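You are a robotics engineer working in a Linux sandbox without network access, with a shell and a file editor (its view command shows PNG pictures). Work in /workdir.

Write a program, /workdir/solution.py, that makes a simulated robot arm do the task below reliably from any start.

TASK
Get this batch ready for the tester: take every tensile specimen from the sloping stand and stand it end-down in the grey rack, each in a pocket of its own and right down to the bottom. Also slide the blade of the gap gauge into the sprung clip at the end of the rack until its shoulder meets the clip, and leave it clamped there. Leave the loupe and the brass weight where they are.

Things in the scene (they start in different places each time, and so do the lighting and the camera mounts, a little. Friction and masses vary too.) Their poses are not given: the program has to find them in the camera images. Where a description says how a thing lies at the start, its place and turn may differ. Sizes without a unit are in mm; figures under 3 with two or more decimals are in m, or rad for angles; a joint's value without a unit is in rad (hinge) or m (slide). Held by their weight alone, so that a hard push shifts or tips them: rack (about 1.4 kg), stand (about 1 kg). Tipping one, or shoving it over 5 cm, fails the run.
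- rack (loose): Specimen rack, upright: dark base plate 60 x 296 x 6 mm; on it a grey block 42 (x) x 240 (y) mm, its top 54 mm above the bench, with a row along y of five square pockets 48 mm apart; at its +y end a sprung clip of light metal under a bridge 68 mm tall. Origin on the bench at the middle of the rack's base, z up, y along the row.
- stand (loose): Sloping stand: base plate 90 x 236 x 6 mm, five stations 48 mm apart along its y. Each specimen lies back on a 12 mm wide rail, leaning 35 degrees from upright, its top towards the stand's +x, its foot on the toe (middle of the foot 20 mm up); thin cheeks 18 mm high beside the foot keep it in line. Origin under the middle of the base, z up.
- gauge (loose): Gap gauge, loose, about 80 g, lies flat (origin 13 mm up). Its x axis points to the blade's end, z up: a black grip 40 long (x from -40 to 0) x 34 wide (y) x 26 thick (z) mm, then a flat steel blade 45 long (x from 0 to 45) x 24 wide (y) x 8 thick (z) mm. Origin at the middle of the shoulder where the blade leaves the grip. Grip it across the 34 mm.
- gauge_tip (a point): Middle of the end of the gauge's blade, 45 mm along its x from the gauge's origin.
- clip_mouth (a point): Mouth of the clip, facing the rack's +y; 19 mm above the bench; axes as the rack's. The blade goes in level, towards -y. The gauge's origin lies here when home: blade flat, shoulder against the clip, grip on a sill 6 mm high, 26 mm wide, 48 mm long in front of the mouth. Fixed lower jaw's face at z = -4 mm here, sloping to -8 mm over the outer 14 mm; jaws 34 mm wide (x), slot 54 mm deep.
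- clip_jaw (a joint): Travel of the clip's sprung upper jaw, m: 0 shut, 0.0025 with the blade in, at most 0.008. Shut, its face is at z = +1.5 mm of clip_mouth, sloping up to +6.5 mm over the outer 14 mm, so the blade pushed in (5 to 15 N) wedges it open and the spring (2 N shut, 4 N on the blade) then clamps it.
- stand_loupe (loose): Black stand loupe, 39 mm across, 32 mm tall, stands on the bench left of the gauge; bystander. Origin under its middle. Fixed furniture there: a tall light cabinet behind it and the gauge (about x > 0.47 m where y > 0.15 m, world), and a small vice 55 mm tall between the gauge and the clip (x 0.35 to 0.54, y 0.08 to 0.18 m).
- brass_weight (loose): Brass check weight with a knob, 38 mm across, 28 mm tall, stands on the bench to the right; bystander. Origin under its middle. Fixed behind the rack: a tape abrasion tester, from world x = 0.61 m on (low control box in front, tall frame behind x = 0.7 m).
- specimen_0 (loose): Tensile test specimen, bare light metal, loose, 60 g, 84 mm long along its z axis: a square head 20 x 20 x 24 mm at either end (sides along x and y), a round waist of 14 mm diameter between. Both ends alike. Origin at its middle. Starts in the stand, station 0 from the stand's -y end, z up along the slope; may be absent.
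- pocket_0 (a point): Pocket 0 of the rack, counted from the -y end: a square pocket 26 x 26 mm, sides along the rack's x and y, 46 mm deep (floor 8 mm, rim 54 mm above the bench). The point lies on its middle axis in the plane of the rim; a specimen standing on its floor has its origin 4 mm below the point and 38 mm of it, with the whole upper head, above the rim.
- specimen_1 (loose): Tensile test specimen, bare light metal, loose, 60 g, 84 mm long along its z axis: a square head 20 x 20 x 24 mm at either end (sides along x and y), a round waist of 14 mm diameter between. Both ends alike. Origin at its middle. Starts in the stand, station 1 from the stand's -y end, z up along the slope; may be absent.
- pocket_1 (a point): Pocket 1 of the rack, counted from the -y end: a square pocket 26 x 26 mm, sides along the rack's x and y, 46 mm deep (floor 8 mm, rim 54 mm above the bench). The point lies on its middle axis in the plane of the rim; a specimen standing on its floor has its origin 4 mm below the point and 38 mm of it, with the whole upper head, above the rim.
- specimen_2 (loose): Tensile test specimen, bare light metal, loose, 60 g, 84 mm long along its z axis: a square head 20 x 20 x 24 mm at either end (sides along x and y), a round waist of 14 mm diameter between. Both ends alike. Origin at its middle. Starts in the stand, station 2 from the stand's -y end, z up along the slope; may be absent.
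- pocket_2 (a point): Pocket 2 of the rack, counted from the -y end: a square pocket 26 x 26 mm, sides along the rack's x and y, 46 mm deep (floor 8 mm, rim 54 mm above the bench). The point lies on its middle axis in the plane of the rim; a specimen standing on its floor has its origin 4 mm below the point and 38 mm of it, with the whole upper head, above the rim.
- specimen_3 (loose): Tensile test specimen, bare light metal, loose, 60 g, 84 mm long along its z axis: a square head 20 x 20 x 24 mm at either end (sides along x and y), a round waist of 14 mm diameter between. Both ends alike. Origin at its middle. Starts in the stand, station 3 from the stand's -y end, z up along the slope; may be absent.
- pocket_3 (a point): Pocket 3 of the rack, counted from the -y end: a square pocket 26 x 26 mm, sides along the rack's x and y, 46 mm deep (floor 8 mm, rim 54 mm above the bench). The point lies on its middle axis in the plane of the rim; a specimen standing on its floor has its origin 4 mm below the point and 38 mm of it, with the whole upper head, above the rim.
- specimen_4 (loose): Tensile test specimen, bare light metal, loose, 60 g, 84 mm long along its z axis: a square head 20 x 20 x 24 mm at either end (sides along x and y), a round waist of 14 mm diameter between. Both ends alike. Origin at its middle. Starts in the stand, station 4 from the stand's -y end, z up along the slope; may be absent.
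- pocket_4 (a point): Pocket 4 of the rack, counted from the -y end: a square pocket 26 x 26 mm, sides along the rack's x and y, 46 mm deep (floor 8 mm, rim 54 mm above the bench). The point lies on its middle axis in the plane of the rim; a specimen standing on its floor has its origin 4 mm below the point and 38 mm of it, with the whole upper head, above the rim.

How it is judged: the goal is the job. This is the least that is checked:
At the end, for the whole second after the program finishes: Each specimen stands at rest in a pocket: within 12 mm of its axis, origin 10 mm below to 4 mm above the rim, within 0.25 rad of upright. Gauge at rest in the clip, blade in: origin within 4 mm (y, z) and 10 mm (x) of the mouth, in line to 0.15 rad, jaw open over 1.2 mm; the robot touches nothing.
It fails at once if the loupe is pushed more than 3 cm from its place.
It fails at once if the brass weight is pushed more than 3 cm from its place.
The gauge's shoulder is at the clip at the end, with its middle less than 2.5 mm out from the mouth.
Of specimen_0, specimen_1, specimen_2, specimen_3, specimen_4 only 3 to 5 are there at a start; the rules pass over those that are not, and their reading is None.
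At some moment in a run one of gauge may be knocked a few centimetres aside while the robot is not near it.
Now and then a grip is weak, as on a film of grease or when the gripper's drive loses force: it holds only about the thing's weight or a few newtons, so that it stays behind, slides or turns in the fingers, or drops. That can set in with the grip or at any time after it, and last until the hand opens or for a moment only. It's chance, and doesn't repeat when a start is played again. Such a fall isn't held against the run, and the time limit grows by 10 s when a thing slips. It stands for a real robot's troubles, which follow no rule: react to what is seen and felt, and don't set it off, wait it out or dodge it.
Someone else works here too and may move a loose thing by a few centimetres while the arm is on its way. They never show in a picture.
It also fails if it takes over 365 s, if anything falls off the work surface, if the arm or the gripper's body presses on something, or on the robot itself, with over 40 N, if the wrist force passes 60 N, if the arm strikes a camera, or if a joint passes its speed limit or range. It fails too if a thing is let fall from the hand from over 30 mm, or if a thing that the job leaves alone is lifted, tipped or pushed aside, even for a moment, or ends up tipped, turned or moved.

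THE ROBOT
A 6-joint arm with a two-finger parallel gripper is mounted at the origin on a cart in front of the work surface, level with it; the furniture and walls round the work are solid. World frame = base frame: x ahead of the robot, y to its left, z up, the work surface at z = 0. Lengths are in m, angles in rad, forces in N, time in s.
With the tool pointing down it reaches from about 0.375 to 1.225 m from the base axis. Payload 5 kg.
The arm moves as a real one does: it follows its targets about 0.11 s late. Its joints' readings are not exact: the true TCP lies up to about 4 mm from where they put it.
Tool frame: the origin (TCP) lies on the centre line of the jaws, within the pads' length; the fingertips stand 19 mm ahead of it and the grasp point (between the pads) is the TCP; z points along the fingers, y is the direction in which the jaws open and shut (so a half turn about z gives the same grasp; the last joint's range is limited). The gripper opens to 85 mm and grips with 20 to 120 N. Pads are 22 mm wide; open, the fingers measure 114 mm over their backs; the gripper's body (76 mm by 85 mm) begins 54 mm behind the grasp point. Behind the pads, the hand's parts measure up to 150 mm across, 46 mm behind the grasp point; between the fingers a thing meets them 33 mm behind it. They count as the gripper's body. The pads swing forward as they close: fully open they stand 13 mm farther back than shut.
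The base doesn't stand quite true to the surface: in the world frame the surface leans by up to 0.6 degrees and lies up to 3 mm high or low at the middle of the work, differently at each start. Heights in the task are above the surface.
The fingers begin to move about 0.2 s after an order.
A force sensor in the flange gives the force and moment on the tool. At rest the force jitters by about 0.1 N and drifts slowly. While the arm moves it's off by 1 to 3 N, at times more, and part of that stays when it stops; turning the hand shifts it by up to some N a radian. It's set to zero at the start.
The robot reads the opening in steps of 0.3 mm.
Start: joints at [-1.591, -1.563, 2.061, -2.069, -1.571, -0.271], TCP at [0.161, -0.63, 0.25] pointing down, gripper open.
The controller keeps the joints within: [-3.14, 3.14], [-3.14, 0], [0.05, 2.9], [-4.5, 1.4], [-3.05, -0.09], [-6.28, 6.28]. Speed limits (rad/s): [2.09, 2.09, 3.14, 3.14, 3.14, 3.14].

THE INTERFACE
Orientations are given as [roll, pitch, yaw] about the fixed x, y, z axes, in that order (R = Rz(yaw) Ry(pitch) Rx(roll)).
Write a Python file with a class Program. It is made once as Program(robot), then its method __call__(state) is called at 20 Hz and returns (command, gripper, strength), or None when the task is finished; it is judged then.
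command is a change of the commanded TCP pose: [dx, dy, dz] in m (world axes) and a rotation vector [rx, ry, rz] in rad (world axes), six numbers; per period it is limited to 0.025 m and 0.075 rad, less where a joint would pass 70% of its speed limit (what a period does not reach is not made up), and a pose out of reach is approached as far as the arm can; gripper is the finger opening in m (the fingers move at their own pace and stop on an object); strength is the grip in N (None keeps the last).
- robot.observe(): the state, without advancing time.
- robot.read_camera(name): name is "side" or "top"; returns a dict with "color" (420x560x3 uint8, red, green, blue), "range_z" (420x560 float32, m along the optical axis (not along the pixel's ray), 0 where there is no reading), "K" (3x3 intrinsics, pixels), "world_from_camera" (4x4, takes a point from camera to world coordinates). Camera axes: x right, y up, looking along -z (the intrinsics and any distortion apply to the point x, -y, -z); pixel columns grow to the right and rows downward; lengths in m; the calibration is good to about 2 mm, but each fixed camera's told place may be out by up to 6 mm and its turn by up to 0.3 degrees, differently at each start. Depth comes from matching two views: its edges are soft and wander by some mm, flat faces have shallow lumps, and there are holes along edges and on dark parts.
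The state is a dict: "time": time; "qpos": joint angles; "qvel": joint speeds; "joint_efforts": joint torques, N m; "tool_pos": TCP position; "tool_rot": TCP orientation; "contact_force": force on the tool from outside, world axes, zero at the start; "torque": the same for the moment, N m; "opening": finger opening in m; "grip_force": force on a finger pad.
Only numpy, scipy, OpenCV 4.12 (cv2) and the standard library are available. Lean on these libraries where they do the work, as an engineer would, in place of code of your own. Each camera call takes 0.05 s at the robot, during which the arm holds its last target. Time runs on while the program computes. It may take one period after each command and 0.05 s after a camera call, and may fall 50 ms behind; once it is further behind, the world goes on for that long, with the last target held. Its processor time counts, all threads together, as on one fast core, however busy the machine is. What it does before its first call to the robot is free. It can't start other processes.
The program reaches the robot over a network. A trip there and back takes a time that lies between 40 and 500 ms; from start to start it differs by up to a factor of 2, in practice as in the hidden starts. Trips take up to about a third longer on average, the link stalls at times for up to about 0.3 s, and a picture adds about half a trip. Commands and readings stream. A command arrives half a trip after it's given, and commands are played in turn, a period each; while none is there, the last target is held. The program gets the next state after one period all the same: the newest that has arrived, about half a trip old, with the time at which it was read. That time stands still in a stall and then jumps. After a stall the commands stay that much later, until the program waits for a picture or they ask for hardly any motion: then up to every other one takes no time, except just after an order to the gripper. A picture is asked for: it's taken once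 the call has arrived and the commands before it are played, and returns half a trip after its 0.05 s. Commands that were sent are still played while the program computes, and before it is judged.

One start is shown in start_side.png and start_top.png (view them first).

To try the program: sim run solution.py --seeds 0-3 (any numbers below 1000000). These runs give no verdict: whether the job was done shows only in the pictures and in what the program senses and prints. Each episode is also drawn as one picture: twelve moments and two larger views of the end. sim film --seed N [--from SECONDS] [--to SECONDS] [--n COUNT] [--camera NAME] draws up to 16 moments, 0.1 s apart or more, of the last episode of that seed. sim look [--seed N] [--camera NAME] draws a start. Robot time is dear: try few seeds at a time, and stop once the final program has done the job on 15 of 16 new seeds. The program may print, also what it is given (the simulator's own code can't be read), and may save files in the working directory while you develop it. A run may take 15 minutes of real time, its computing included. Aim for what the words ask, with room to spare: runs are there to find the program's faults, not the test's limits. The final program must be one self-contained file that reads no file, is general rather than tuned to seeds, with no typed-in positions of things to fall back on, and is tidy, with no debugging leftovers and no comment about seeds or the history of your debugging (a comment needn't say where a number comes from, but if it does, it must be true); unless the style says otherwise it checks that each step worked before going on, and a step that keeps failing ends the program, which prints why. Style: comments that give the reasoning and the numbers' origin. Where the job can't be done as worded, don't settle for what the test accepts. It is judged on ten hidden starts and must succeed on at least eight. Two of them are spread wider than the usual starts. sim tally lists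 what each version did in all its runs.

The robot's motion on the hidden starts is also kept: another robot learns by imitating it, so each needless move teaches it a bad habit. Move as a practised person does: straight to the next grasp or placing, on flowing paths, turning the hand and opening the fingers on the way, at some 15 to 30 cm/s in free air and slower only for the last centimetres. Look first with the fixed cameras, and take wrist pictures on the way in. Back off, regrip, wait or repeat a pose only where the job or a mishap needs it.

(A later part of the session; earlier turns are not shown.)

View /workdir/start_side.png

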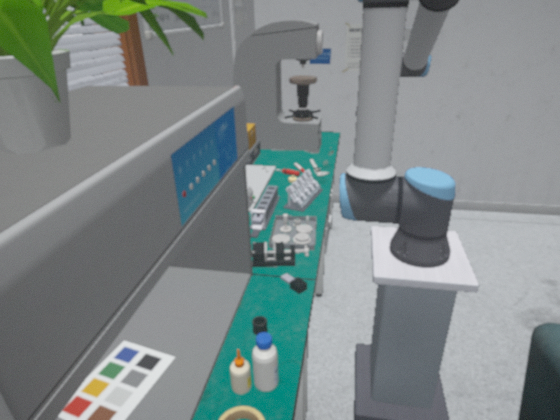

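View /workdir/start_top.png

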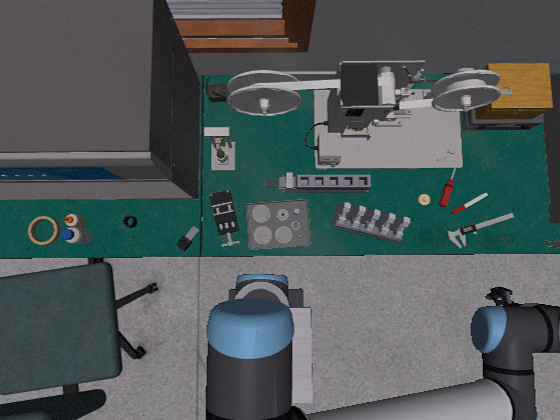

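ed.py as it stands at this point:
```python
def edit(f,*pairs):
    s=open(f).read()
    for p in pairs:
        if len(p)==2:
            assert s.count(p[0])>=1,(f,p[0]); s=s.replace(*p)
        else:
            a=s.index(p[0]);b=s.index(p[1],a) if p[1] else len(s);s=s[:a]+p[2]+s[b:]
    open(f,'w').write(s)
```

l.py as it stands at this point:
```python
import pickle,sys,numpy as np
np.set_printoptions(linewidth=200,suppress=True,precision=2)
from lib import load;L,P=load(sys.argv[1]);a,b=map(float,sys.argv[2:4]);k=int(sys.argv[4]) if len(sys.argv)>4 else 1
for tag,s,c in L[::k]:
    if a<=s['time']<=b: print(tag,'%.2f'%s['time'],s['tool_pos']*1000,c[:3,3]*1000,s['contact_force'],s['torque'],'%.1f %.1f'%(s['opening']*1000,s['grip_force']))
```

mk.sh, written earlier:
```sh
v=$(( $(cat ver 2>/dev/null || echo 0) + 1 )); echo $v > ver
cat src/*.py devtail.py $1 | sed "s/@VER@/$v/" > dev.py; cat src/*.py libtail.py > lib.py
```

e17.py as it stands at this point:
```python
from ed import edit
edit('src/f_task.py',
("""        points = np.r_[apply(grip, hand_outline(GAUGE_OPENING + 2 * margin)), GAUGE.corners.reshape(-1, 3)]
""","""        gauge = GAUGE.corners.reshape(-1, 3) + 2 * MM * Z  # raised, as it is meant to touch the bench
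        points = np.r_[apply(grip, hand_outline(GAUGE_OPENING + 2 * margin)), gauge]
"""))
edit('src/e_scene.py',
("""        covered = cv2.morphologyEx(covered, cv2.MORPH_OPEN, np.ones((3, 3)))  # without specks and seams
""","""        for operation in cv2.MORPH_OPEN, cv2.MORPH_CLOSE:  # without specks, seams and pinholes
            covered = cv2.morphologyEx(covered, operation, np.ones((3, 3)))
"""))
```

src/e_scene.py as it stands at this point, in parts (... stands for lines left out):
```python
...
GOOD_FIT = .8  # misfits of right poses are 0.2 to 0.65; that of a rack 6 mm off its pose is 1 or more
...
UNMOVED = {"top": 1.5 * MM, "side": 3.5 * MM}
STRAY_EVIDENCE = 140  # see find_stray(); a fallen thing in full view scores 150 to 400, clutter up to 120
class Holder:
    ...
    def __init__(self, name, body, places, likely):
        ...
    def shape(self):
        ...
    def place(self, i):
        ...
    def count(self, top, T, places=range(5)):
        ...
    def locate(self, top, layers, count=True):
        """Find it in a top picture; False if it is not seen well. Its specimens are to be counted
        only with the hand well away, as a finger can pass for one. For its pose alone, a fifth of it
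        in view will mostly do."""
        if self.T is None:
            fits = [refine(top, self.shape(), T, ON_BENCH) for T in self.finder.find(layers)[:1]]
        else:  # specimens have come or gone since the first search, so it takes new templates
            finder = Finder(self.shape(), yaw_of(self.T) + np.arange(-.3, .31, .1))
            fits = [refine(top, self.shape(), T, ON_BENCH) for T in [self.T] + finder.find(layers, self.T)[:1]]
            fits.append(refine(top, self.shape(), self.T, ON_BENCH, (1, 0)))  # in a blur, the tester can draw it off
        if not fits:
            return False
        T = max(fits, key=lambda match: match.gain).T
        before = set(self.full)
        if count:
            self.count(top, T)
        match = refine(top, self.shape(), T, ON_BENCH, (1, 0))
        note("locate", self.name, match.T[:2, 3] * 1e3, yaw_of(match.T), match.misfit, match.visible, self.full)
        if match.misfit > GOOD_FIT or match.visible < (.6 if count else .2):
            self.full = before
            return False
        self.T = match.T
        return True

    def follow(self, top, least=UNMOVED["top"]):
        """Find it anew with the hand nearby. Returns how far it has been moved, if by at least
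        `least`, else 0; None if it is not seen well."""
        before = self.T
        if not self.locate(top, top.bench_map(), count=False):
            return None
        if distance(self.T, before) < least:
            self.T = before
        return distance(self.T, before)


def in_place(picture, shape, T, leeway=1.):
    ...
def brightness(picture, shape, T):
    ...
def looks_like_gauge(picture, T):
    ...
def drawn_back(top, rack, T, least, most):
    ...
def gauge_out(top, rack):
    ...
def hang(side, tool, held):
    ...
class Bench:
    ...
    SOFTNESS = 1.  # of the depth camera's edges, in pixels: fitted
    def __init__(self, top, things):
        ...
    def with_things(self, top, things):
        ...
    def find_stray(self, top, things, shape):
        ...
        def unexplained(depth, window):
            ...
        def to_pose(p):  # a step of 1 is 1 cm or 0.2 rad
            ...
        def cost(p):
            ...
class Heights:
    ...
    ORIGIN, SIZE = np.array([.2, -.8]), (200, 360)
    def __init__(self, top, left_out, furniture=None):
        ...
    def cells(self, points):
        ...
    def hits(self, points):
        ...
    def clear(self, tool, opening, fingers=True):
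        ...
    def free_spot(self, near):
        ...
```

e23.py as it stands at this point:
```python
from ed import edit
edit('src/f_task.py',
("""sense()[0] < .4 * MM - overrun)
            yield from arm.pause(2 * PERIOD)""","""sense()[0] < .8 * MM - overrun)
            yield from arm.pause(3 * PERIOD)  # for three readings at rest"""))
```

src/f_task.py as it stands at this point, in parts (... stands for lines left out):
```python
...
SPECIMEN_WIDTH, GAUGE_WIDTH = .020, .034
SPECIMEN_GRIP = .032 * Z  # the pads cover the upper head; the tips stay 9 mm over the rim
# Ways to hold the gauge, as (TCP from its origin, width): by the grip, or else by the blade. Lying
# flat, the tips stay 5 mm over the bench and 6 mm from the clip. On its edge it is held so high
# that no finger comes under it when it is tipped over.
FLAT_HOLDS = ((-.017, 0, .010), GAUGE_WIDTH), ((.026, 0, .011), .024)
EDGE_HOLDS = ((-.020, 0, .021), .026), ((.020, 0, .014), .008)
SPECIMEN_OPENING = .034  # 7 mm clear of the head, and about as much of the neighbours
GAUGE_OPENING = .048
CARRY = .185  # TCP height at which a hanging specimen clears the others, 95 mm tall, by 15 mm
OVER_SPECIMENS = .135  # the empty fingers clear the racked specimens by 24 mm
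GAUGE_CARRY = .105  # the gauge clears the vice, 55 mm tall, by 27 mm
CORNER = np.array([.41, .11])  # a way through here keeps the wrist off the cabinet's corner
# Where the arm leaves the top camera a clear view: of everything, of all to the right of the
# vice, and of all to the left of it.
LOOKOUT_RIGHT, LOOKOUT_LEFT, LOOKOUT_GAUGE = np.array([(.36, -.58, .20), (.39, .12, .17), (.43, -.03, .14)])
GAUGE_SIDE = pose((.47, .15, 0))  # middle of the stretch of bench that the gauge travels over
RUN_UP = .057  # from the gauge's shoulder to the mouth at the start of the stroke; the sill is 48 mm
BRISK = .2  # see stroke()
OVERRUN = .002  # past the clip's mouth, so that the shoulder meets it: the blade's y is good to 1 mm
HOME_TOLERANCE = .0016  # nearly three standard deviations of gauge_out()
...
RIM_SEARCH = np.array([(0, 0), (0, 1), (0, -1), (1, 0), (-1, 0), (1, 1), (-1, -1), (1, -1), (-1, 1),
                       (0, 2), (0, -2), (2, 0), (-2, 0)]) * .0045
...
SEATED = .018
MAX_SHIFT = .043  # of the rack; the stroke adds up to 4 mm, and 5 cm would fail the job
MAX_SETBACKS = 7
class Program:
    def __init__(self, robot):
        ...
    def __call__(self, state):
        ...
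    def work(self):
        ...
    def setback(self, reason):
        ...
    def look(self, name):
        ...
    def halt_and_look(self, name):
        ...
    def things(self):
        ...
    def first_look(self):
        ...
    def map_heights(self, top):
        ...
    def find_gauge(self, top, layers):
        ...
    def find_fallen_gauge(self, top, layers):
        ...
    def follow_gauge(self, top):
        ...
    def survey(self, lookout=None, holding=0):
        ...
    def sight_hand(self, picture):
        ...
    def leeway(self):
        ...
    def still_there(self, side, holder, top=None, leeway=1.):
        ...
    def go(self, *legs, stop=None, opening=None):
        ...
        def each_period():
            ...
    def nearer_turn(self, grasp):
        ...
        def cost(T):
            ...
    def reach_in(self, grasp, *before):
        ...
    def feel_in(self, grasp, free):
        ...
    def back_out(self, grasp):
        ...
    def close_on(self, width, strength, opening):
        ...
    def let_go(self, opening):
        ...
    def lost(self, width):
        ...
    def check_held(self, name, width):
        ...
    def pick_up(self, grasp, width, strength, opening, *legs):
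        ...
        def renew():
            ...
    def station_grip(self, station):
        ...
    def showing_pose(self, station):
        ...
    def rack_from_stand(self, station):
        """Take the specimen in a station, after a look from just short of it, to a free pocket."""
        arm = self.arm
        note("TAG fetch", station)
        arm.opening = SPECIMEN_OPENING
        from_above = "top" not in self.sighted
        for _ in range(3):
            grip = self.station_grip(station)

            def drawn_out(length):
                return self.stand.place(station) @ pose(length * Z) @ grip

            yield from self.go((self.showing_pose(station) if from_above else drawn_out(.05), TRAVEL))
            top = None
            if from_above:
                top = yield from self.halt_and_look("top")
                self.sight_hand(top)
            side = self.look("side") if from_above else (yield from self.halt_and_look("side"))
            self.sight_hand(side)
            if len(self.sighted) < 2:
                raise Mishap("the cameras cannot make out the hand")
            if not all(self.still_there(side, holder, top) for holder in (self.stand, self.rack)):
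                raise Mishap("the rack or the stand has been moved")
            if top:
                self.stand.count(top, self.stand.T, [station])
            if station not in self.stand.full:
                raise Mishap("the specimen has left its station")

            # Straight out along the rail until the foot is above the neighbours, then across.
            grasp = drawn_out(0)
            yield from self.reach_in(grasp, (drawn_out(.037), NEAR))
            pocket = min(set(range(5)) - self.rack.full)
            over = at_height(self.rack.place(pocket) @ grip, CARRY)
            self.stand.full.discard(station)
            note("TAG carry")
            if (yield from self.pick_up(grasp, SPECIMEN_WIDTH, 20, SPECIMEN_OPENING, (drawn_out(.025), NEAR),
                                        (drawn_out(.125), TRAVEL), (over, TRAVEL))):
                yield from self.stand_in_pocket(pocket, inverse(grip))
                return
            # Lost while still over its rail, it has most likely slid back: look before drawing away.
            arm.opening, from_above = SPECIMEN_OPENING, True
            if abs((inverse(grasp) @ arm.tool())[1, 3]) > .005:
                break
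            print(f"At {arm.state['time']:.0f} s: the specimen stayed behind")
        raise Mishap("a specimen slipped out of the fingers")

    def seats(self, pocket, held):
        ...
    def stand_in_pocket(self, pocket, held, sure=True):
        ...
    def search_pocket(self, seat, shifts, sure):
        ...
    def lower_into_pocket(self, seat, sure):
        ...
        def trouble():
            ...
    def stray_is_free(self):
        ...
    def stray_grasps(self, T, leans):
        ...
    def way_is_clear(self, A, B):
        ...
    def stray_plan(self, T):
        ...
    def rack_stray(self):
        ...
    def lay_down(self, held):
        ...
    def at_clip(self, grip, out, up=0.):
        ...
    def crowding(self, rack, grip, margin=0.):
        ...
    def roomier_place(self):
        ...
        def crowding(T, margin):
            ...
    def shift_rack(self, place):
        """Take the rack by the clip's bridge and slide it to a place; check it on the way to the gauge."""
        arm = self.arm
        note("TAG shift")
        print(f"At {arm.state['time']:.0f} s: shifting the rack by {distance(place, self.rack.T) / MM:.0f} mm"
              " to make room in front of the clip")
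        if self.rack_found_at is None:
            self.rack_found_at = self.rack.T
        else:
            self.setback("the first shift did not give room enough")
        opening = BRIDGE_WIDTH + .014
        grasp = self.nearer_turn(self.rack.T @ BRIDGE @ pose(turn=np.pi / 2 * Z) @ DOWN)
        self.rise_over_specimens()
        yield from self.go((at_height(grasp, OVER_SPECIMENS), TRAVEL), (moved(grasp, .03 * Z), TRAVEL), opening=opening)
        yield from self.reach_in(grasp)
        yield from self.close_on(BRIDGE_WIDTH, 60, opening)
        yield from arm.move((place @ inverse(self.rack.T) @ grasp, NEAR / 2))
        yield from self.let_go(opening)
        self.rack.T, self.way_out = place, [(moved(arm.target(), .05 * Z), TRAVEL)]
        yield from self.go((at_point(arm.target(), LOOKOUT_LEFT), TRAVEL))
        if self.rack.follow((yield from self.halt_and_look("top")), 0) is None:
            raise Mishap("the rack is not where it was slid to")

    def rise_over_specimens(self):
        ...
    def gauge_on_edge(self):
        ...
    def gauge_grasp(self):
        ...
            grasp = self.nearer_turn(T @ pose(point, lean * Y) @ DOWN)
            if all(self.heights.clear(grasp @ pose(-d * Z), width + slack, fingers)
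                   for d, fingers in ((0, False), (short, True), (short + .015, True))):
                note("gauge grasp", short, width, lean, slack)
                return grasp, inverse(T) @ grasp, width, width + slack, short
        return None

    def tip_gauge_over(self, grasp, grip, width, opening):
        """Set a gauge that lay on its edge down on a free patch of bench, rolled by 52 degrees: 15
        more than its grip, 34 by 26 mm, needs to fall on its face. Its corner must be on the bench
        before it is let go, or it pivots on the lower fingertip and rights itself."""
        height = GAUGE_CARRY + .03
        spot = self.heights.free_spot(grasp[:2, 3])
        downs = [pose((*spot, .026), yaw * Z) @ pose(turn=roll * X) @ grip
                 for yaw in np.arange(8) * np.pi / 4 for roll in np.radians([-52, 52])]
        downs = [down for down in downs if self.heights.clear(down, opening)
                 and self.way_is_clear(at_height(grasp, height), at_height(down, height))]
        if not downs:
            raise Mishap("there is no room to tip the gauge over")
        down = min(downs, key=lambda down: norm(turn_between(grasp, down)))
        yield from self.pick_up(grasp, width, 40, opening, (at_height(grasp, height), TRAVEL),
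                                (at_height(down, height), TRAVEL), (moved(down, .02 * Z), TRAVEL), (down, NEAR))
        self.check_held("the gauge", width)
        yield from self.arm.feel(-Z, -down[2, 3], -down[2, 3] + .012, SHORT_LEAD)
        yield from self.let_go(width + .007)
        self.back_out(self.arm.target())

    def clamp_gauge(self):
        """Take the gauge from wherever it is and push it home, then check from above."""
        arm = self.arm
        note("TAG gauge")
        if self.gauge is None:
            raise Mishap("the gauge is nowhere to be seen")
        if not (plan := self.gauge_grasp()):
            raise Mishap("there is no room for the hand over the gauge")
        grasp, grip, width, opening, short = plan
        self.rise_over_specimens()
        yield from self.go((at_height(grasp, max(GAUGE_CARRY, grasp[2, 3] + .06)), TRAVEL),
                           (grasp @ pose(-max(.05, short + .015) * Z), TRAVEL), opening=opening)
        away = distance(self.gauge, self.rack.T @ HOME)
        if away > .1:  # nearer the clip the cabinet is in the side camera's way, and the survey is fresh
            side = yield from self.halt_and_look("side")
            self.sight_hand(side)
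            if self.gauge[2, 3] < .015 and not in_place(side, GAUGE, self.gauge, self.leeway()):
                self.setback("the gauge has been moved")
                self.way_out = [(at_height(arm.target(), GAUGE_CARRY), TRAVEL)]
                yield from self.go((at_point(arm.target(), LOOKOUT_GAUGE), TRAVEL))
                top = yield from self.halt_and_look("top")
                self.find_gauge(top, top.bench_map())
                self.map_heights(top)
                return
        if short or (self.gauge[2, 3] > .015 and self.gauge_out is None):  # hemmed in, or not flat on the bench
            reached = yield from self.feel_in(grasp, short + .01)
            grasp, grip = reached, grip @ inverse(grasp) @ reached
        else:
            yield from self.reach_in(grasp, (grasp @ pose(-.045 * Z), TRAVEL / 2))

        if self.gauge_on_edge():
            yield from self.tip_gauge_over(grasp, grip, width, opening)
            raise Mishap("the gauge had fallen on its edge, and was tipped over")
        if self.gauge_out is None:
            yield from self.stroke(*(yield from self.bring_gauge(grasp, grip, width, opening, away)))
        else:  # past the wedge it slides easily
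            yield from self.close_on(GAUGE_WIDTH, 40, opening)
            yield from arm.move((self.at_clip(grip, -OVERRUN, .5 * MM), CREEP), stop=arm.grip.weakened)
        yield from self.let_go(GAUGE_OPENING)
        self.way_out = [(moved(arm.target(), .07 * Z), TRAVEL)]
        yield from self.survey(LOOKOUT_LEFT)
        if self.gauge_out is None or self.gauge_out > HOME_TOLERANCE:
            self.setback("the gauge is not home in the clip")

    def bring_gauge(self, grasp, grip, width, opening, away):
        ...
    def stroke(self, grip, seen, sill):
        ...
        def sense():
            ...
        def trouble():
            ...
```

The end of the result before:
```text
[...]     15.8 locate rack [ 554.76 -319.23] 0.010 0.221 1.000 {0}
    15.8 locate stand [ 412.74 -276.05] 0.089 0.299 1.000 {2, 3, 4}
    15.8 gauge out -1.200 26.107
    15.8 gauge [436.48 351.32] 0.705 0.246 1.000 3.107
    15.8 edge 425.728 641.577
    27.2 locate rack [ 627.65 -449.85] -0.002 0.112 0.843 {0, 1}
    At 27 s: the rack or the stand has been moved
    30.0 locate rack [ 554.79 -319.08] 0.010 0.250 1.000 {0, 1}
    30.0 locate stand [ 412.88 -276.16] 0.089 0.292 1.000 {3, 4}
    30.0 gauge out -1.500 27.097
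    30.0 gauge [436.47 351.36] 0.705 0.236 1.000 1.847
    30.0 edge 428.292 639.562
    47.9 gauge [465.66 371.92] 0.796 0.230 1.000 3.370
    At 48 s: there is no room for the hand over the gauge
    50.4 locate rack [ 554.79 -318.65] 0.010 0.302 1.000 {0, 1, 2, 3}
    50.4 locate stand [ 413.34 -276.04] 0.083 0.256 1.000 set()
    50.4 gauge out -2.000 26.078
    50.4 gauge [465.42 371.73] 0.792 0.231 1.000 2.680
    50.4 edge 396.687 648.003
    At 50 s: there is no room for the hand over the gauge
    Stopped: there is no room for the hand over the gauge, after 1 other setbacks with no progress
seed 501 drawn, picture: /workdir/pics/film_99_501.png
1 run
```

```bash
cd /workdir && export OMP_NUM_THREADS=1 && cat > t28.py <<'E'
from lib import *
import lib,glob,pickle
lib.note=lambda *a:None
def ld(f):
    P=[];h=open(f,'rb')
    try:
        while 1: a,b=pickle.load(h);P+=b
    except Exception: return P
seen=set();R=[]
for f in sorted(glob.glob('logs/*_*.pkl'),key=lambda f:-int(f[11:-4])):
    if f[6:10] in seen or int(f[11:-4])<8: continue
    P=ld(f);seen.add(f[6:10]);o=[]
    for q in [q for q in P[2:] if q[1]=='top'][1:]:
        top=pic(q);r=q[6]
        o.append([depth_gap(top,Holder('r',empty_rack(),POCKETS,r['rf']).shape(),r['rack'],75)*1e3,depth_gap(top,Holder('s',empty_stand(),STATIONS,r['sf']).shape(),r['stand'],75)*1e3])
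    if o: print(f[6:13],np.round(np.array(o)[:,0]),np.round(np.array(o)[:,1]))
L,P=load('6515_31')
for q in P[2:]:
    if q[1]=='top' and q[0]=='fetch': print(depth_gap(pic(q),empty_rack(),pose((.6275,-.46,0)),75))
E
python3 t28.py
cat > t29.py <<'E'
from lib import *
import lib
lib.note=lambda *a:None
L,P=load('6515_31')
p=pic(P[0]);r=[r for r in P[1:] if r[1]=='top'][0];p.T=r[3];g=Program(None)
g.rack.T,g.stand.T,g.gauge,g.stand.full=r[6]['rack'],r[6]['stand'],r[6]['gauge'],r[6]['sf']
g.heights=g.furniture=Heights(p,g.things());g.nearer_turn=lambda T:T
print((g.heights.map[68:82,275]*1e3).astype(int),'x from',.2+68*.004)
for x in np.arange(.42,.51,.01):
    row=[]
    for yaw in np.arange(-1.4,1.41,.2):
        g.gauge=pose((x,.31,.013),yaw*Z)
        if apply(g.gauge,GAUGE.corners)[...,0].max()>.525: row.append('  ..  ');continue
        pl=g.gauge_grasp()
        row.append('  --  ' if not pl else '%s%5.2f'%('G' if pl[2]==GAUGE_WIDTH else 'B',np.arccos(min(1,-pl[0][2,2]))) if not pl[4] else 's%5.3f'%pl[4])
    print('%.2f'%x,*row)
E
python3 t29.py
```

```text
6515_31 [-346.   33. -369.   35.   -0.    5.] [ 1.  5. -3.  6.  1.  5.]
1738_30 [1. 6. 5.] [-5.  4.  5.]
1797_30 [25.  2.  8.  6.] [ 5. -2.  7.  6.]
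1757_28 [1. 5. 5. 5.] [-17.   4.   5.   4.]
0740_26 [-2.  6.  4.  5.  5.  4.] [-339.    4.    4.    4.    4.    4.]
0961_26 [ 5.  2.  5. -1. -0. 10.  1.  6.  6.  5.  5.  4.  6.  4.  4.  4.] [-371. -439.    2.   -2.    0.   -1.    4.    4.    4.    4.    5.    5.    4.    4.    5.    4.]
4498_25 [-1. 33.  6.  5.  5.] [-323.    6.    5.   -2.    5.]
3105_25 [ 6.  3. 26.  6.  5.  8.] [-422.    4.    4.    4.    4.    4.]
2580_18 [16. 37.  4.  6.  2.  6.  6.] [ -38.    7. -387.    6.    5.    5.    5.]
3597_18 [1. 5. 0. 6. 6.] [   4.    5. -338.    4.    5.]
9228_15 [1. 5. 6. 6. 6.] [-326.    4.    4.    4.    4.]
0436_13 [1. 5. 6. 6. 6. 6.] [-0.  5.  5.  4.  5.  5.]
9745_9. [-0.  4.  5.] [-4.  5.  5.]
5061_9. [11.  1.  4.  4.] [3. 1. 6. 5.]
8079_9. [1. 5. 5.] [3. 5. 5.]
3413_8. [ 5. -1.  5.  6.  6.  5.  6.  6.  5.  3.] [ 4. -6.  4.  4.  4.  4.  4.  4.  4.  3.]
5548_8. [6. 6. 6. 1. 7. 6. 6. 6. 6. 6. 6. 6. 6. 5. 5.] [5. 4. 5. 2. 5. 5. 5. 5. 5. 6. 5. 5. 5. 5. 5.]
0.007883579
0.031213284
0.032266736
[  0   0   0   0   0   0   9 514 533 543 558 559 560 559] x from 0.47200000000000003
0.42 G 0.00 G 0.00 G 0.00 G 0.00 G 0.00 G 0.00 G 0.00 G 0.00 G 0.00 G 0.00 G 0.00 G 0.00 G 0.00 G 0.00 G 0.00
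0.43 G 0.24 G 0.00 G 0.00 G 0.00 G 0.00 G 0.00 G 0.00 G 0.00 G 0.00 G 0.00 G 0.00 G 0.00 G 0.00 G 0.00 G 0.00
0.44   --   G 0.24 G 0.00 G 0.00 G 0.00 G 0.00 G 0.00 G 0.00 G 0.00 G 0.00 G 0.00 G 0.00 G 0.00 G 0.24   --  
0.45   --     --   G 0.24 G 0.12 G 0.00 G 0.00 G 0.00 G 0.00 G 0.00 G 0.00 G 0.00 G 0.00 G 0.24   --     --  
0.46   --     --     --   G 0.24 G 0.12 G 0.12 G 0.12 G 0.12 G 0.12 G 0.12 G 0.12 G 0.24   --     --     --  
0.47   --     --     --     --     --   G 0.24 G 0.12 G 0.12 G 0.12 G 0.24   --     --     --     --     --  
0.48   --     --     --     --     --     ..     ..   G 0.12   ..     ..     --     --     --     --     --  
0.49   --     --     --     ..     ..     ..     ..     ..     ..     ..     ..     ..     --     --     --  
0.50   --     ..     ..     ..     ..     ..     ..     ..     ..     ..     ..     ..     ..     ..     --  
0.51   ..     ..     ..     ..     ..     ..     ..     ..     ..     ..     ..     ..     ..     ..     ..
```

```bash
cd /workdir && export OMP_NUM_THREADS=1 && cat > e24.py <<'E'
from ed import edit
edit('src/e_scene.py',
("""        if not fits:
""","""        # The tester's flat base also takes the paint well, but its depth is 30 mm off (measured).
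        fits = [match for match in fits if not depth_gap(top, self.body, match.T, 80) > .018]
        if not fits:
"""))
edit('src/f_task.py',
("GAUGE_OPENING = .048\n","""GAUGE_OPENING = .048
PINCH_WIDTH, PINCH_OPENING = .0365, .052  # a leaning hand has the grip by its edges, 34 to 40 mm apart
"""),
("""    def tip_gauge_over(""",'''    def drag_plan(self):
        """For a gauge so near the cabinet that no true grasp has room: a grasp that leans away from
        the cabinet, and a shift along the bench that gets the gauge clear. None if there is none."""
        corners = apply(self.gauge, GAUGE.corners.reshape(-1, 3)) + 2 * MM * Z
        shifts = np.array(list(product((-.05, -.035), (0, .03, -.03, .06), [0])))
        for lean, along in product(np.arange(2, 7) * .1, (-.018, -.028)):
            grasp = moved(pose(apply(self.gauge, along * X), yaw_of(self.gauge) * Z) @ DOWN, turn=-lean * Y)
            low = apply(grasp, hand_outline(PINCH_OPENING))[:, 2].min()
            grasp = self.nearer_turn(grasp @ pose((low - .004) / np.cos(lean) * Z))  # 4 mm over the bench
            tips = apply(grasp, [(0, side * PINCH_WIDTH / 2, .018) for side in (-1, 1)])
            if tips[:, 2].max() > .023 or not all(  # the higher tip must catch the grip, 26 mm tall
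                    self.heights.clear(grasp @ pose(-d * Z), PINCH_OPENING) for d in (0, .02, .08)):
                continue
            for shift in shifts:
                if all(self.heights.clear(moved(grasp, share * shift), PINCH_OPENING)
                       and not self.heights.hits(corners + share * shift) for share in (.5, 1, 1.15)):
                    return grasp, shift
        return None

    def drag_gauge_clear(self):
        arm = self.arm
        note("TAG drag")
        if self.gauge[2, 3] > .015 or not (plan := self.drag_plan()):
            raise Mishap("there is no room for the hand over the gauge")
        grasp, shift = plan
        note("drag", grasp[:3, 3] * 1e3, grasp[:3, 2], shift)
        self.setback("the gauge lies too near the cabinet, and is slid clear")
        yield from self.go((grasp @ pose(-.08 * Z), TRAVEL), (grasp @ pose(-.035 * Z), TRAVEL / 2),
                           opening=PINCH_OPENING)
        grasp = yield from self.feel_in(grasp, .02)
        yield from self.close_on(PINCH_WIDTH, 20, PINCH_OPENING)
        yield from arm.move((moved(grasp, shift + MM * Z), NEAR))
        yield from self.let_go(PINCH_OPENING)
        yield from self.refind_gauge()

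    def refind_gauge(self):
        """Draw aside just far enough for the top camera to find the gauge anew."""
        here = self.arm.target()
        self.way_out = [(at_height(here, GAUGE_CARRY), TRAVEL)]
        yield from self.go((pose(LOOKOUT_GAUGE, yaw_of(here) * Z) @ DOWN, TRAVEL))
        top = yield from self.halt_and_look("top")
        self.find_gauge(top, top.bench_map())
        self.map_heights(top)

    def tip_gauge_over('''),
("""        if not (plan := self.gauge_grasp()):
            raise Mishap("there is no room for the hand over the gauge")
        grasp, grip, width, opening, short = plan
        self.rise_over_specimens()
""","""        self.rise_over_specimens()
        if not (plan := self.gauge_grasp()):
            yield from self.drag_gauge_clear()
            return
        grasp, grip, width, opening, short = plan
"""),
("""                self.way_out = [(at_height(arm.target(), GAUGE_CARRY), TRAVEL)]
                yield from self.go((at_point(arm.target(), LOOKOUT_GAUGE), TRAVEL))
                top = yield from self.halt_and_look("top")
                self.find_gauge(top, top.bench_map())
                self.map_heights(top)
""","""                yield from self.refind_gauge()
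"""))
E
python3 e24.py; sh mk.sh; sed -i "s/row.append('  --  ' if not pl else/dp=pl or g.drag_plan();row.append(('d%5.2f'%np.arccos(-dp[0][2,2]) if dp else '  --  ') if not pl else/" t29.py; python3 t29.py; sed -i 's/x,.31,/x,.235,/' t29.py; python3 t29.py; cat > t30.py <<'E'
from lib import *
import lib,glob,pickle
lib.note=lambda *a:None
def ld(f):
    P=[];h=open(f,'rb')
    try:
        while 1: a,b=pickle.load(h);P+=b
    except Exception: return P
seen=set();R=[]
for f in sorted(glob.glob('logs/*_*.pkl'),key=lambda f:-int(f[11:-4])):
    if f[6:10] in seen or int(f[11:-4])<5: continue
    P=ld(f);seen.add(f[6:10]);o=[]
    for q in [q for q in P[2:] if q[1]=='top'][1:7]:
        top=pic(q);r=q[6]
        for n,b,pl,fu in (('rack',empty_rack(),POCKETS,'rf'),('stand',empty_stand(),STATIONS,'sf')):
            h=Holder(n,b,pl,r[fu]);h.T=r[n];d=h.follow(top,0)
            o.append('None' if d is None else '%.0f(%.0f)'%(d*1e3,depth_gap(top,b,h.T,80)*1e3))
    print(f[6:13],'rack',*o[::2],' stand',*o[1::2])
E
python3 t30.py
```

```text
[  0   0   0   0   0   0   9 514 533 543 558 559 560 559] x from 0.47200000000000003
0.42 G 0.00 G 0.00 G 0.00 G 0.00 G 0.00 G 0.00 G 0.00 G 0.00 G 0.00 G 0.00 G 0.00 G 0.00 G 0.00 G 0.00 G 0.00
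0.43 G 0.24 G 0.00 G 0.00 G 0.00 G 0.00 G 0.00 G 0.00 G 0.00 G 0.00 G 0.00 G 0.00 G 0.00 G 0.00 G 0.00 G 0.00
0.44 d 0.20 G 0.24 G 0.00 G 0.00 G 0.00 G 0.00 G 0.00 G 0.00 G 0.00 G 0.00 G 0.00 G 0.00 G 0.00 G 0.24 d 0.20
0.45 d 0.20 d 0.20 G 0.24 G 0.12 G 0.00 G 0.00 G 0.00 G 0.00 G 0.00 G 0.00 G 0.00 G 0.00 G 0.24 d 0.20 d 0.20
0.46 d 0.30 d 0.30 d 0.20 G 0.24 G 0.12 G 0.12 G 0.12 G 0.12 G 0.12 G 0.12 G 0.12 G 0.24 d 0.20 d 0.30 d 0.30
0.47   --   d 0.40 d 0.30 d 0.20 d 0.20 G 0.24 G 0.12 G 0.12 G 0.12 G 0.24 d 0.20 d 0.20 d 0.30 d 0.40 d 0.40
0.48   --     --     --   d 0.30   --     ..     ..   G 0.12   ..     ..     --   d 0.30 d 0.40   --     --  
0.49   --     --     --     ..     ..     ..     ..     ..     ..     ..     ..     ..     --     --     --  
0.50   --     ..     ..     ..     ..     ..     ..     ..     ..     ..     ..     ..     ..     ..     --  
0.51   ..     ..     ..     ..     ..     ..     ..     ..     ..     ..     ..     ..     ..     ..     ..  
[  0   0   0   0   0   0   9 514 533 543 558 559 560 559] x from 0.47200000000000003
0.42 G 0.00 G 0.00 G 0.00 G 0.00 G 0.00 G 0.00 G 0.00 G 0.00 G 0.00 G 0.00 G 0.00 G 0.00 G 0.00 G 0.00 G 0.00
0.43 G 0.00 G 0.00 G 0.00 G 0.00 G 0.00 G 0.00 G 0.00 G 0.00 G 0.00 G 0.00 G 0.00 G 0.00 G 0.00 G 0.00 G 0.00
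0.44 d 0.20 G 0.24 G 0.00 G 0.00 G 0.00 G 0.00 G 0.00 G 0.00 G 0.00 G 0.00 G 0.00 G 0.00 G 0.00 G 0.00 G 0.12
0.45 d 0.20 d 0.20 G 0.24 G 0.00 G 0.00 G 0.00 G 0.00 G 0.00 G 0.00 G 0.00 G 0.00 G 0.00 G 0.12 G 0.12 G 0.24
0.46 d 0.30 d 0.30 d 0.20 G 0.24 G 0.12 G 0.12 G 0.12 G 0.12 G 0.12 G 0.12 G 0.12 G 0.24 d 0.20 d 0.20 d 0.20
0.47 d 0.40 d 0.40 d 0.30 d 0.20 d 0.20 G 0.24 G 0.12 G 0.12 G 0.12 G 0.12 G 0.12 d 0.20 d 0.20 d 0.30 d 0.30
0.48   --     --   d 0.40 d 0.30   --     ..     ..   G 0.12   ..     ..   G 0.24 d 0.30 d 0.40   --     --  
0.49   --     --     --     ..     ..     ..     ..     ..     ..     ..     ..     ..     --     --     --  
0.50   --     ..     ..     ..     ..     ..     ..     ..     ..     ..     ..     ..     ..     ..     --  
0.51   ..     ..     ..     ..     ..     ..     ..     ..     ..     ..     ..     ..     ..     ..     ..  
6515_31 rack None 175(7) 1(-48) 150(6) 0(-1) 0(4)  stand 0(-2) 0(4) 0(-6) 0(5) 1(2) 0(6)
1738_30 rack 1(0) 0(4) 3(3)  stand 1(-2) 0(5) 0(5)
1797_30 rack 27(4) 0(-0) 0(6) 2(3)  stand 0(2) 3(-0) 2(7) 2(7)
1757_28 rack 0(-1) 0(4) 0(3) 2(4)  stand 0(-3) 0(6) 0(6) 0(6)
0740_26 rack 0(-2) 1(4) 0(3) 0(4) 0(3) 2(2)  stand None 0(6) 0(5) 0(5) 0(5) 0(6)
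0961_26 rack 23(3) 0(3) 0(6) 0(0) 0(1) 6(5)  stand None None 0(0) 1(-0) 1(1) 1(-4)
4498_25 rack 1(-3) 18(4) 0(4) 0(3) 1(3)  stand 114(12) 0(7) 0(6) 0(-0) 0(7)
3105_25 rack 32(4) 1(2) 42(5) 0(4) 0(3) 2(6)  stand None 1(5) 1(5) 0(5) 0(6) 0(6)
2580_18 rack 26(3) 26(7) 1(4) 1(4) 0(0) 0(4)  stand 0(-16) 0(5) 1(-8) 0(6) 0(7) 0(7)
3597_18 rack 0(3) 0(6) 0(-1) 0(4) 4(4)  stand 0(3) 0(5) None 0(5) 0(6)
9228_15 rack 0(2) 0(5) 0(6) 0(6) 2(5)  stand 0(-10) 0(5) 0(6) 0(5) 0(5)
0436_13 rack 0(2) 0(5) 0(5) 0(6) 0(5) 2(5)  stand 0(1) 0(6) 0(6) 0(5) 0(6) 0(6)
9745_9. rack 0(0) 0(4) 3(4)  stand 1(-1) 1(7) 1(6)
5061_9. rack 35(5) 0(0) 0(4) 2(3)  stand 0(1) 1(3) 1(6) 1(6)
8079_9. rack 1(-1) 0(4) 3(4)  stand 0(4) 0(5) 0(6)
3413_8. rack 0(6) 0(1) 0(6) 0(7) 2(6) 0(5)  stand 1(5) 1(-2) 1(5) 1(6) 0(5) 0(5)
5548_8. rack 0(7) 0(6) 0(6) 0(-0) 0(6) 0(5)  stand 0(4) 0(5) 0(6) 0(3) 0(6) 0(6)
4791_7. rack 0(6) 0(5) 0(6) 0(3) 0(6) 2(4)  stand 0(5) 0(4) 0(5) 0(-15) 0(5) 0(5)
7717_5. rack 0(1) 0(3) 1(3)  stand 1(3) 1(6) 1(6)
4195_5. rack 0(5) 0(5) 0(-1) 0(4) 0(4) 0(4)  stand 0(4) 0(4) 1(0) 1(6) 1(7) 0(6)
6934_5. rack 22(3) 0(-2) 0(4) 3(3)  stand 0(3) 0(-8) 0(6) 0(5)
```

```bash
cd /workdir && export OMP_NUM_THREADS=1 && awk '$1>11 && $1<14' logs/r6515_31.txt; cat > e25.py <<'E'
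from ed import edit
edit('src/e_scene.py',
("""        if not self.locate(top, top.bench_map(), count=False):
            return None
""","""        # Things are moved by a few centimetres; a fit any farther off has been misled by the arm.
        if not self.locate(top, top.bench_map(), count=False) or distance(self.T, before) > .07:
            self.T = before
            return None
"""))
edit('src/f_task.py',
("""            if not all(self.still_there(side, holder, top) for holder in (self.stand, self.rack)):
                raise Mishap("the rack or the stand has been moved")
""","""            if not self.still_there(side, self.stand, top):
                raise Mishap("the stand has been moved")
            self.still_there(side, self.rack, top)  # a doubt can wait: it is checked again from above the pocket
"""))
E
python3 e25.py; sh mk.sh; sim run dev.py --seeds 501 2>&1 | cut -c1-200
```

```text
12.7 hand side [ 1.86  0.42 -0.4 ] 0.251 0.758
12.7    in_place [-2.01  0.51 -1.42] 0.158 0.902
12.7    in_place [4.1  0.59 0.39] 0.492 0.946
13.1 locate rack [ 627.46 -478.5 ] -0.000 0.122 0.748 {0}
13.1    in_place [ 9.06  5.21 -7.35] 0.121 0.524
seed 501: ran (68.88 s, 2.17 s of it while the program computed)
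  peaks (forces smoothed over 0.04 s; joint_speed as a share of its limit): {'wrist_N': 20.01, 'joint_speed': 0.32}; upsets: ['gauge knocked at 31.7 s']
  printed:
    /workdir/logs/r6515_33.pkl
    0.3 locate stand [ 412.61 -276.03] 0.088 0.311 1.000 {1, 2, 3, 4}
    0.3 locate rack [ 554.72 -319.23] 0.009 0.202 1.000 set()
    0.3 gauge [436.48 351.38] 0.703 0.252 1.000 2.113
    12.9 locate rack [ 554.93 -319.34] 0.013 0.267 0.184 {0}
    21.9 locate rack [ 554.55 -318.49] 0.014 0.330 0.209 {0, 1}
    36.7 gauge [465.55 371.7 ] 0.794 0.250 1.000 3.327
    36.9 drag [443.47 351.74  25.05] [ 0.2  -0.   -0.98] [-0.05  0.    0.  ]
    At 37 s: the gauge lies too near the cabinet, and is slid clear
    51.8 gauge [416.21 370.76] 0.799 0.208 1.000 0.984
    51.8 gauge grasp 0.000 0.034 0 0.014
    51.8 gauge grasp 0.000 0.034 0 0.014
    61.7 touch True -0.359 False
    63.4 shoulder 0.002 1.296 1.415 6
    64.2 shoulder 0.005 2.916 1.415 6
    67.0 locate rack [ 554.87 -320.74] 0.010 0.390 1.000 {0, 1, 2, 3}
    67.0 locate stand [ 413.19 -276.01] 0.085 0.262 1.000 set()
    67.0 gauge out 0.000 -0.700
    Done: 4 specimens in the rack, the gauge in the clip.
seed 501 drawn, picture: /workdir/pics/film_100_501.png
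1 run
```

```bash
cd /workdir && export OMP_NUM_THREADS=1 && python3 l.py 6515_33 40 52 5; sim film --seed 501 --from 41 --to 52 --n 8
```

```text
drag 40.21 [433.4 341.4  94.8] [441.5 352.8  54.9] [6.2 6.5 1.6] [ 0.3  0.4 -0.1] 52.0 0.0
drag 40.46 [438.9 352.7  68.3] [442.2 352.7  51.3] [6.9 4.4 1.1] [ 0.1  0.4 -0.1] 52.0 0.0
drag 40.72 [441.5 352.7  54.1] [444.5 352.7  39.5] [6.7 5.1 0.9] [ 0.1  0.4 -0.2] 52.0 0.0
drag 40.96 [443.2 352.8  46.6] [444.8 352.7  38. ] [6.1 5.2 1.8] [ 0.1  0.4 -0.1] 52.0 0.0
drag 41.21 [444.6 352.6  38.6] [444.9 352.7  37.5] [6.5 4.7 1.1] [ 0.1  0.4 -0.1] 52.0 0.0
drag 41.47 [444.8 352.6  38. ] [445.1 352.7  36.8] [6.1 4.5 1.9] [ 0.1  0.4 -0.1] 52.0 0.0
drag 41.72 [445.  352.6  36.9] [445.3 352.6  35.7] [6.4 4.8 1.6] [ 0.1  0.4 -0.1] 52.0 0.0
drag 41.97 [445.2 352.7  36.2] [445.4 352.6  35. ] [6.2 5.  1.3] [ 0.1  0.4 -0.1] 52.0 0.0
drag 42.21 [445.3 352.7  35.5] [445.6 352.6  34.3] [6.2 5.3 1.4] [ 0.1  0.4 -0.1] 52.0 0.0
drag 42.47 [445.5 352.6  34.7] [445.7 352.6  33.5] [6.2 4.9 0.9] [ 0.1  0.4 -0.1] 52.0 0.0
drag 42.71 [445.6 352.6  33.9] [445.9 352.6  32.7] [5.7 5.4 1.2] [ 0.1  0.4 -0.1] 52.0 0.0
drag 42.97 [445.8 352.6  33.2] [446.  352.6  32. ] [5.6 4.8 1.8] [ 0.1  0.4 -0.1] 52.0 0.0
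drag 43.11 [445.9 352.6  32.7] [446.1 352.6  31.5] [5.9 4.8 1.9] [ 0.1  0.4 -0.1] 52.0 0.0
drag 43.47 [446.  352.6  31.8] [446.3 352.6  30.7] [6.4 5.4 1.1] [ 0.1  0.4 -0.1] 52.0 0.0
drag 43.70 [446.2 352.6  31.2] [446.4 352.6  30. ] [6.4 5.1 1.5] [ 0.1  0.4 -0.1] 52.0 0.0
drag 43.97 [446.3 352.6  30.5] [446.6 352.6  29.3] [6.1 5.2 1.6] [ 0.1  0.4 -0.1] 52.0 0.0
drag 44.22 [446.5 352.6  29.6] [446.7 352.6  28.4] [6.5 4.9 1.7] [ 0.1  0.4 -0.1] 52.0 0.0
drag 44.46 [446.6 352.6  28.9] [446.9 352.6  27.7] [6.2 5.1 1.4] [ 0.1  0.4 -0.1] 52.0 0.0
drag 44.71 [446.8 352.6  28.1] [447.  352.6  27. ] [6.1 5.3 1.6] [ 0.1  0.4 -0.1] 52.0 0.0
drag 44.96 [446.9 352.6  27.3] [447.2 352.6  26.2] [5.9 5.3 1.4] [ 0.1  0.4 -0.1] 52.0 0.0
drag 45.22 [447.1 352.6  26.6] [447.3 352.6  25.4] [6.2 4.9 1.8] [ 0.1  0.4 -0.1] 52.0 0.0
drag 45.46 [447.2 352.6  25.9] [447.5 352.6  24.7] [6.4 5.5 1.4] [ 0.1  0.4 -0.1] 52.0 0.0
drag 45.71 [447.4 352.6  25.1] [447.6 352.6  23.9] [6.1 5.8 1.4] [ 0.1  0.4 -0.1] 52.0 0.0
drag 45.94 [447.5 352.6  24.4] [447.8 352.6  23.2] [5.8 5.  1.2] [ 0.1  0.4 -0.1] 52.0 0.0
drag 46.22 [447.7 352.6  23.5] [447.9 352.6  22.4] [5.8 5.  1.2] [ 0.1  0.4 -0.1] 52.0 0.0
drag 46.47 [447.8 352.6  22.8] [448.1 352.6  21.6] [6.  5.5 1.5] [ 0.1  0.4 -0.1] 52.0 0.0
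drag 46.71 [448.  352.6  22.1] [448.2 352.6  20.9] [5.9 4.7 1.4] [ 0.1  0.4 -0.1] 52.0 0.0
drag 46.97 [448.1 352.6  21.2] [448.4 352.5  20.1] [6.2 5.4 1.7] [ 0.1  0.4 -0.1] 52.0 0.0
drag 47.22 [448.3 352.5  20.5] [448.5 352.5  19.6] [6.1 4.9 1.2] [ 0.1  0.4 -0.1] 52.0 0.0
drag 47.35 [448.4 352.5  20.1] [448.5 352.5  19.6] [6.2 5.3 1.1] [ 0.1  0.4 -0.1] 52.0 0.0
drag 47.72 [448.5 352.5  19.7] [448.3 352.5  19.6] [ 2.8  2.4 17.1] [-0.5  0.5 -0.3] 35.4 22.2
drag 47.97 [448.7 352.6  19.9] [435.  352.4  20. ] [5.2 4.3 5.8] [-0.   0.4 -0.1] 35.4 19.2
drag 48.21 [447.9 352.7  19.9] [412.5 352.3  20.5] [7.4 5.2 3.5] [ 0.1 -0.  -0.2] 35.4 19.3
drag 48.47 [432.2 352.4  20. ] [398.7 352.1  20.9] [ 6.4  5.7 -0.3] [ 0.1  0.4 -0.1] 35.4 19.4
drag 48.70 [411.4 352.2  20.5] [398.5 352.1  20.9] [5.9 4.8 0.3] [ 0.1  0.4 -0.1] 35.4 19.4
drag 48.95 [399.  352.1  20.8] [398.5 352.1  20.9] [6.2 4.7 0.5] [ 0.1  0.5 -0.1] 35.4 19.4
drag 49.22 [398.5 352.1  20.9] [398.5 352.2  23.4] [6.8 5.5 1.4] [ 0.1  0.4 -0.1] 51.7 0.0
drag 49.47 [398.5 352.1  20.9] [398.7 352.1  72.5] [6.7 5.1 0.9] [ 0.1  0.4 -0.1] 52.0 0.0
drag 49.69 [398.3 352.1  30.9] [401.7 314.9 103.4] [ 6.1  5.8 -1.2] [ 0.1  0.4 -0.2] 52.0 0.0
drag 49.96 [399.7 346.8  86. ] [406.7 250.4 109.9] [5.7 8.1 0.5] [ 0.3  0.3 -0.1] 52.0 0.0
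drag 50.22 [403.7 294.2 105.5] [411.7 185.9 116.3] [6.2 5.8 2.2] [ 0.1  0.3 -0.1] 52.0 0.0
drag 50.46 [408.5 232.  111.8] [416.9 121.5 122.7] [4.9 5.8 0.1] [ 0.1  0.2 -0.1] 52.0 0.0
drag 50.72 [413.6 165.4 118.4] [425.6  57.4 129.1] [ 5.3  7.1 -0.7] [ 0.1  0.2 -0.1] 52.0 0.0
drag 50.96 [419.5 103.3 124.5] [435.1  -5.5 135.3] [ 7.   6.5 -1.4] [ 0.1  0.1 -0.1] 52.0 0.0
drag 51.22 [429.   37.2 131. ] [438.6 -28.4 137.6] [6.1 5.3 0.7] [ 0.1  0.  -0.2] 52.0 0.0
gauge 52.00 [438.6 -28.4 137.6] [438.2 -25.9 137.3] [ 6.4  5.6 -0.3] [ 0.1 -0.1 -0.2] 52.0 0.0
picture: /workdir/pics/part_4_501.png
```

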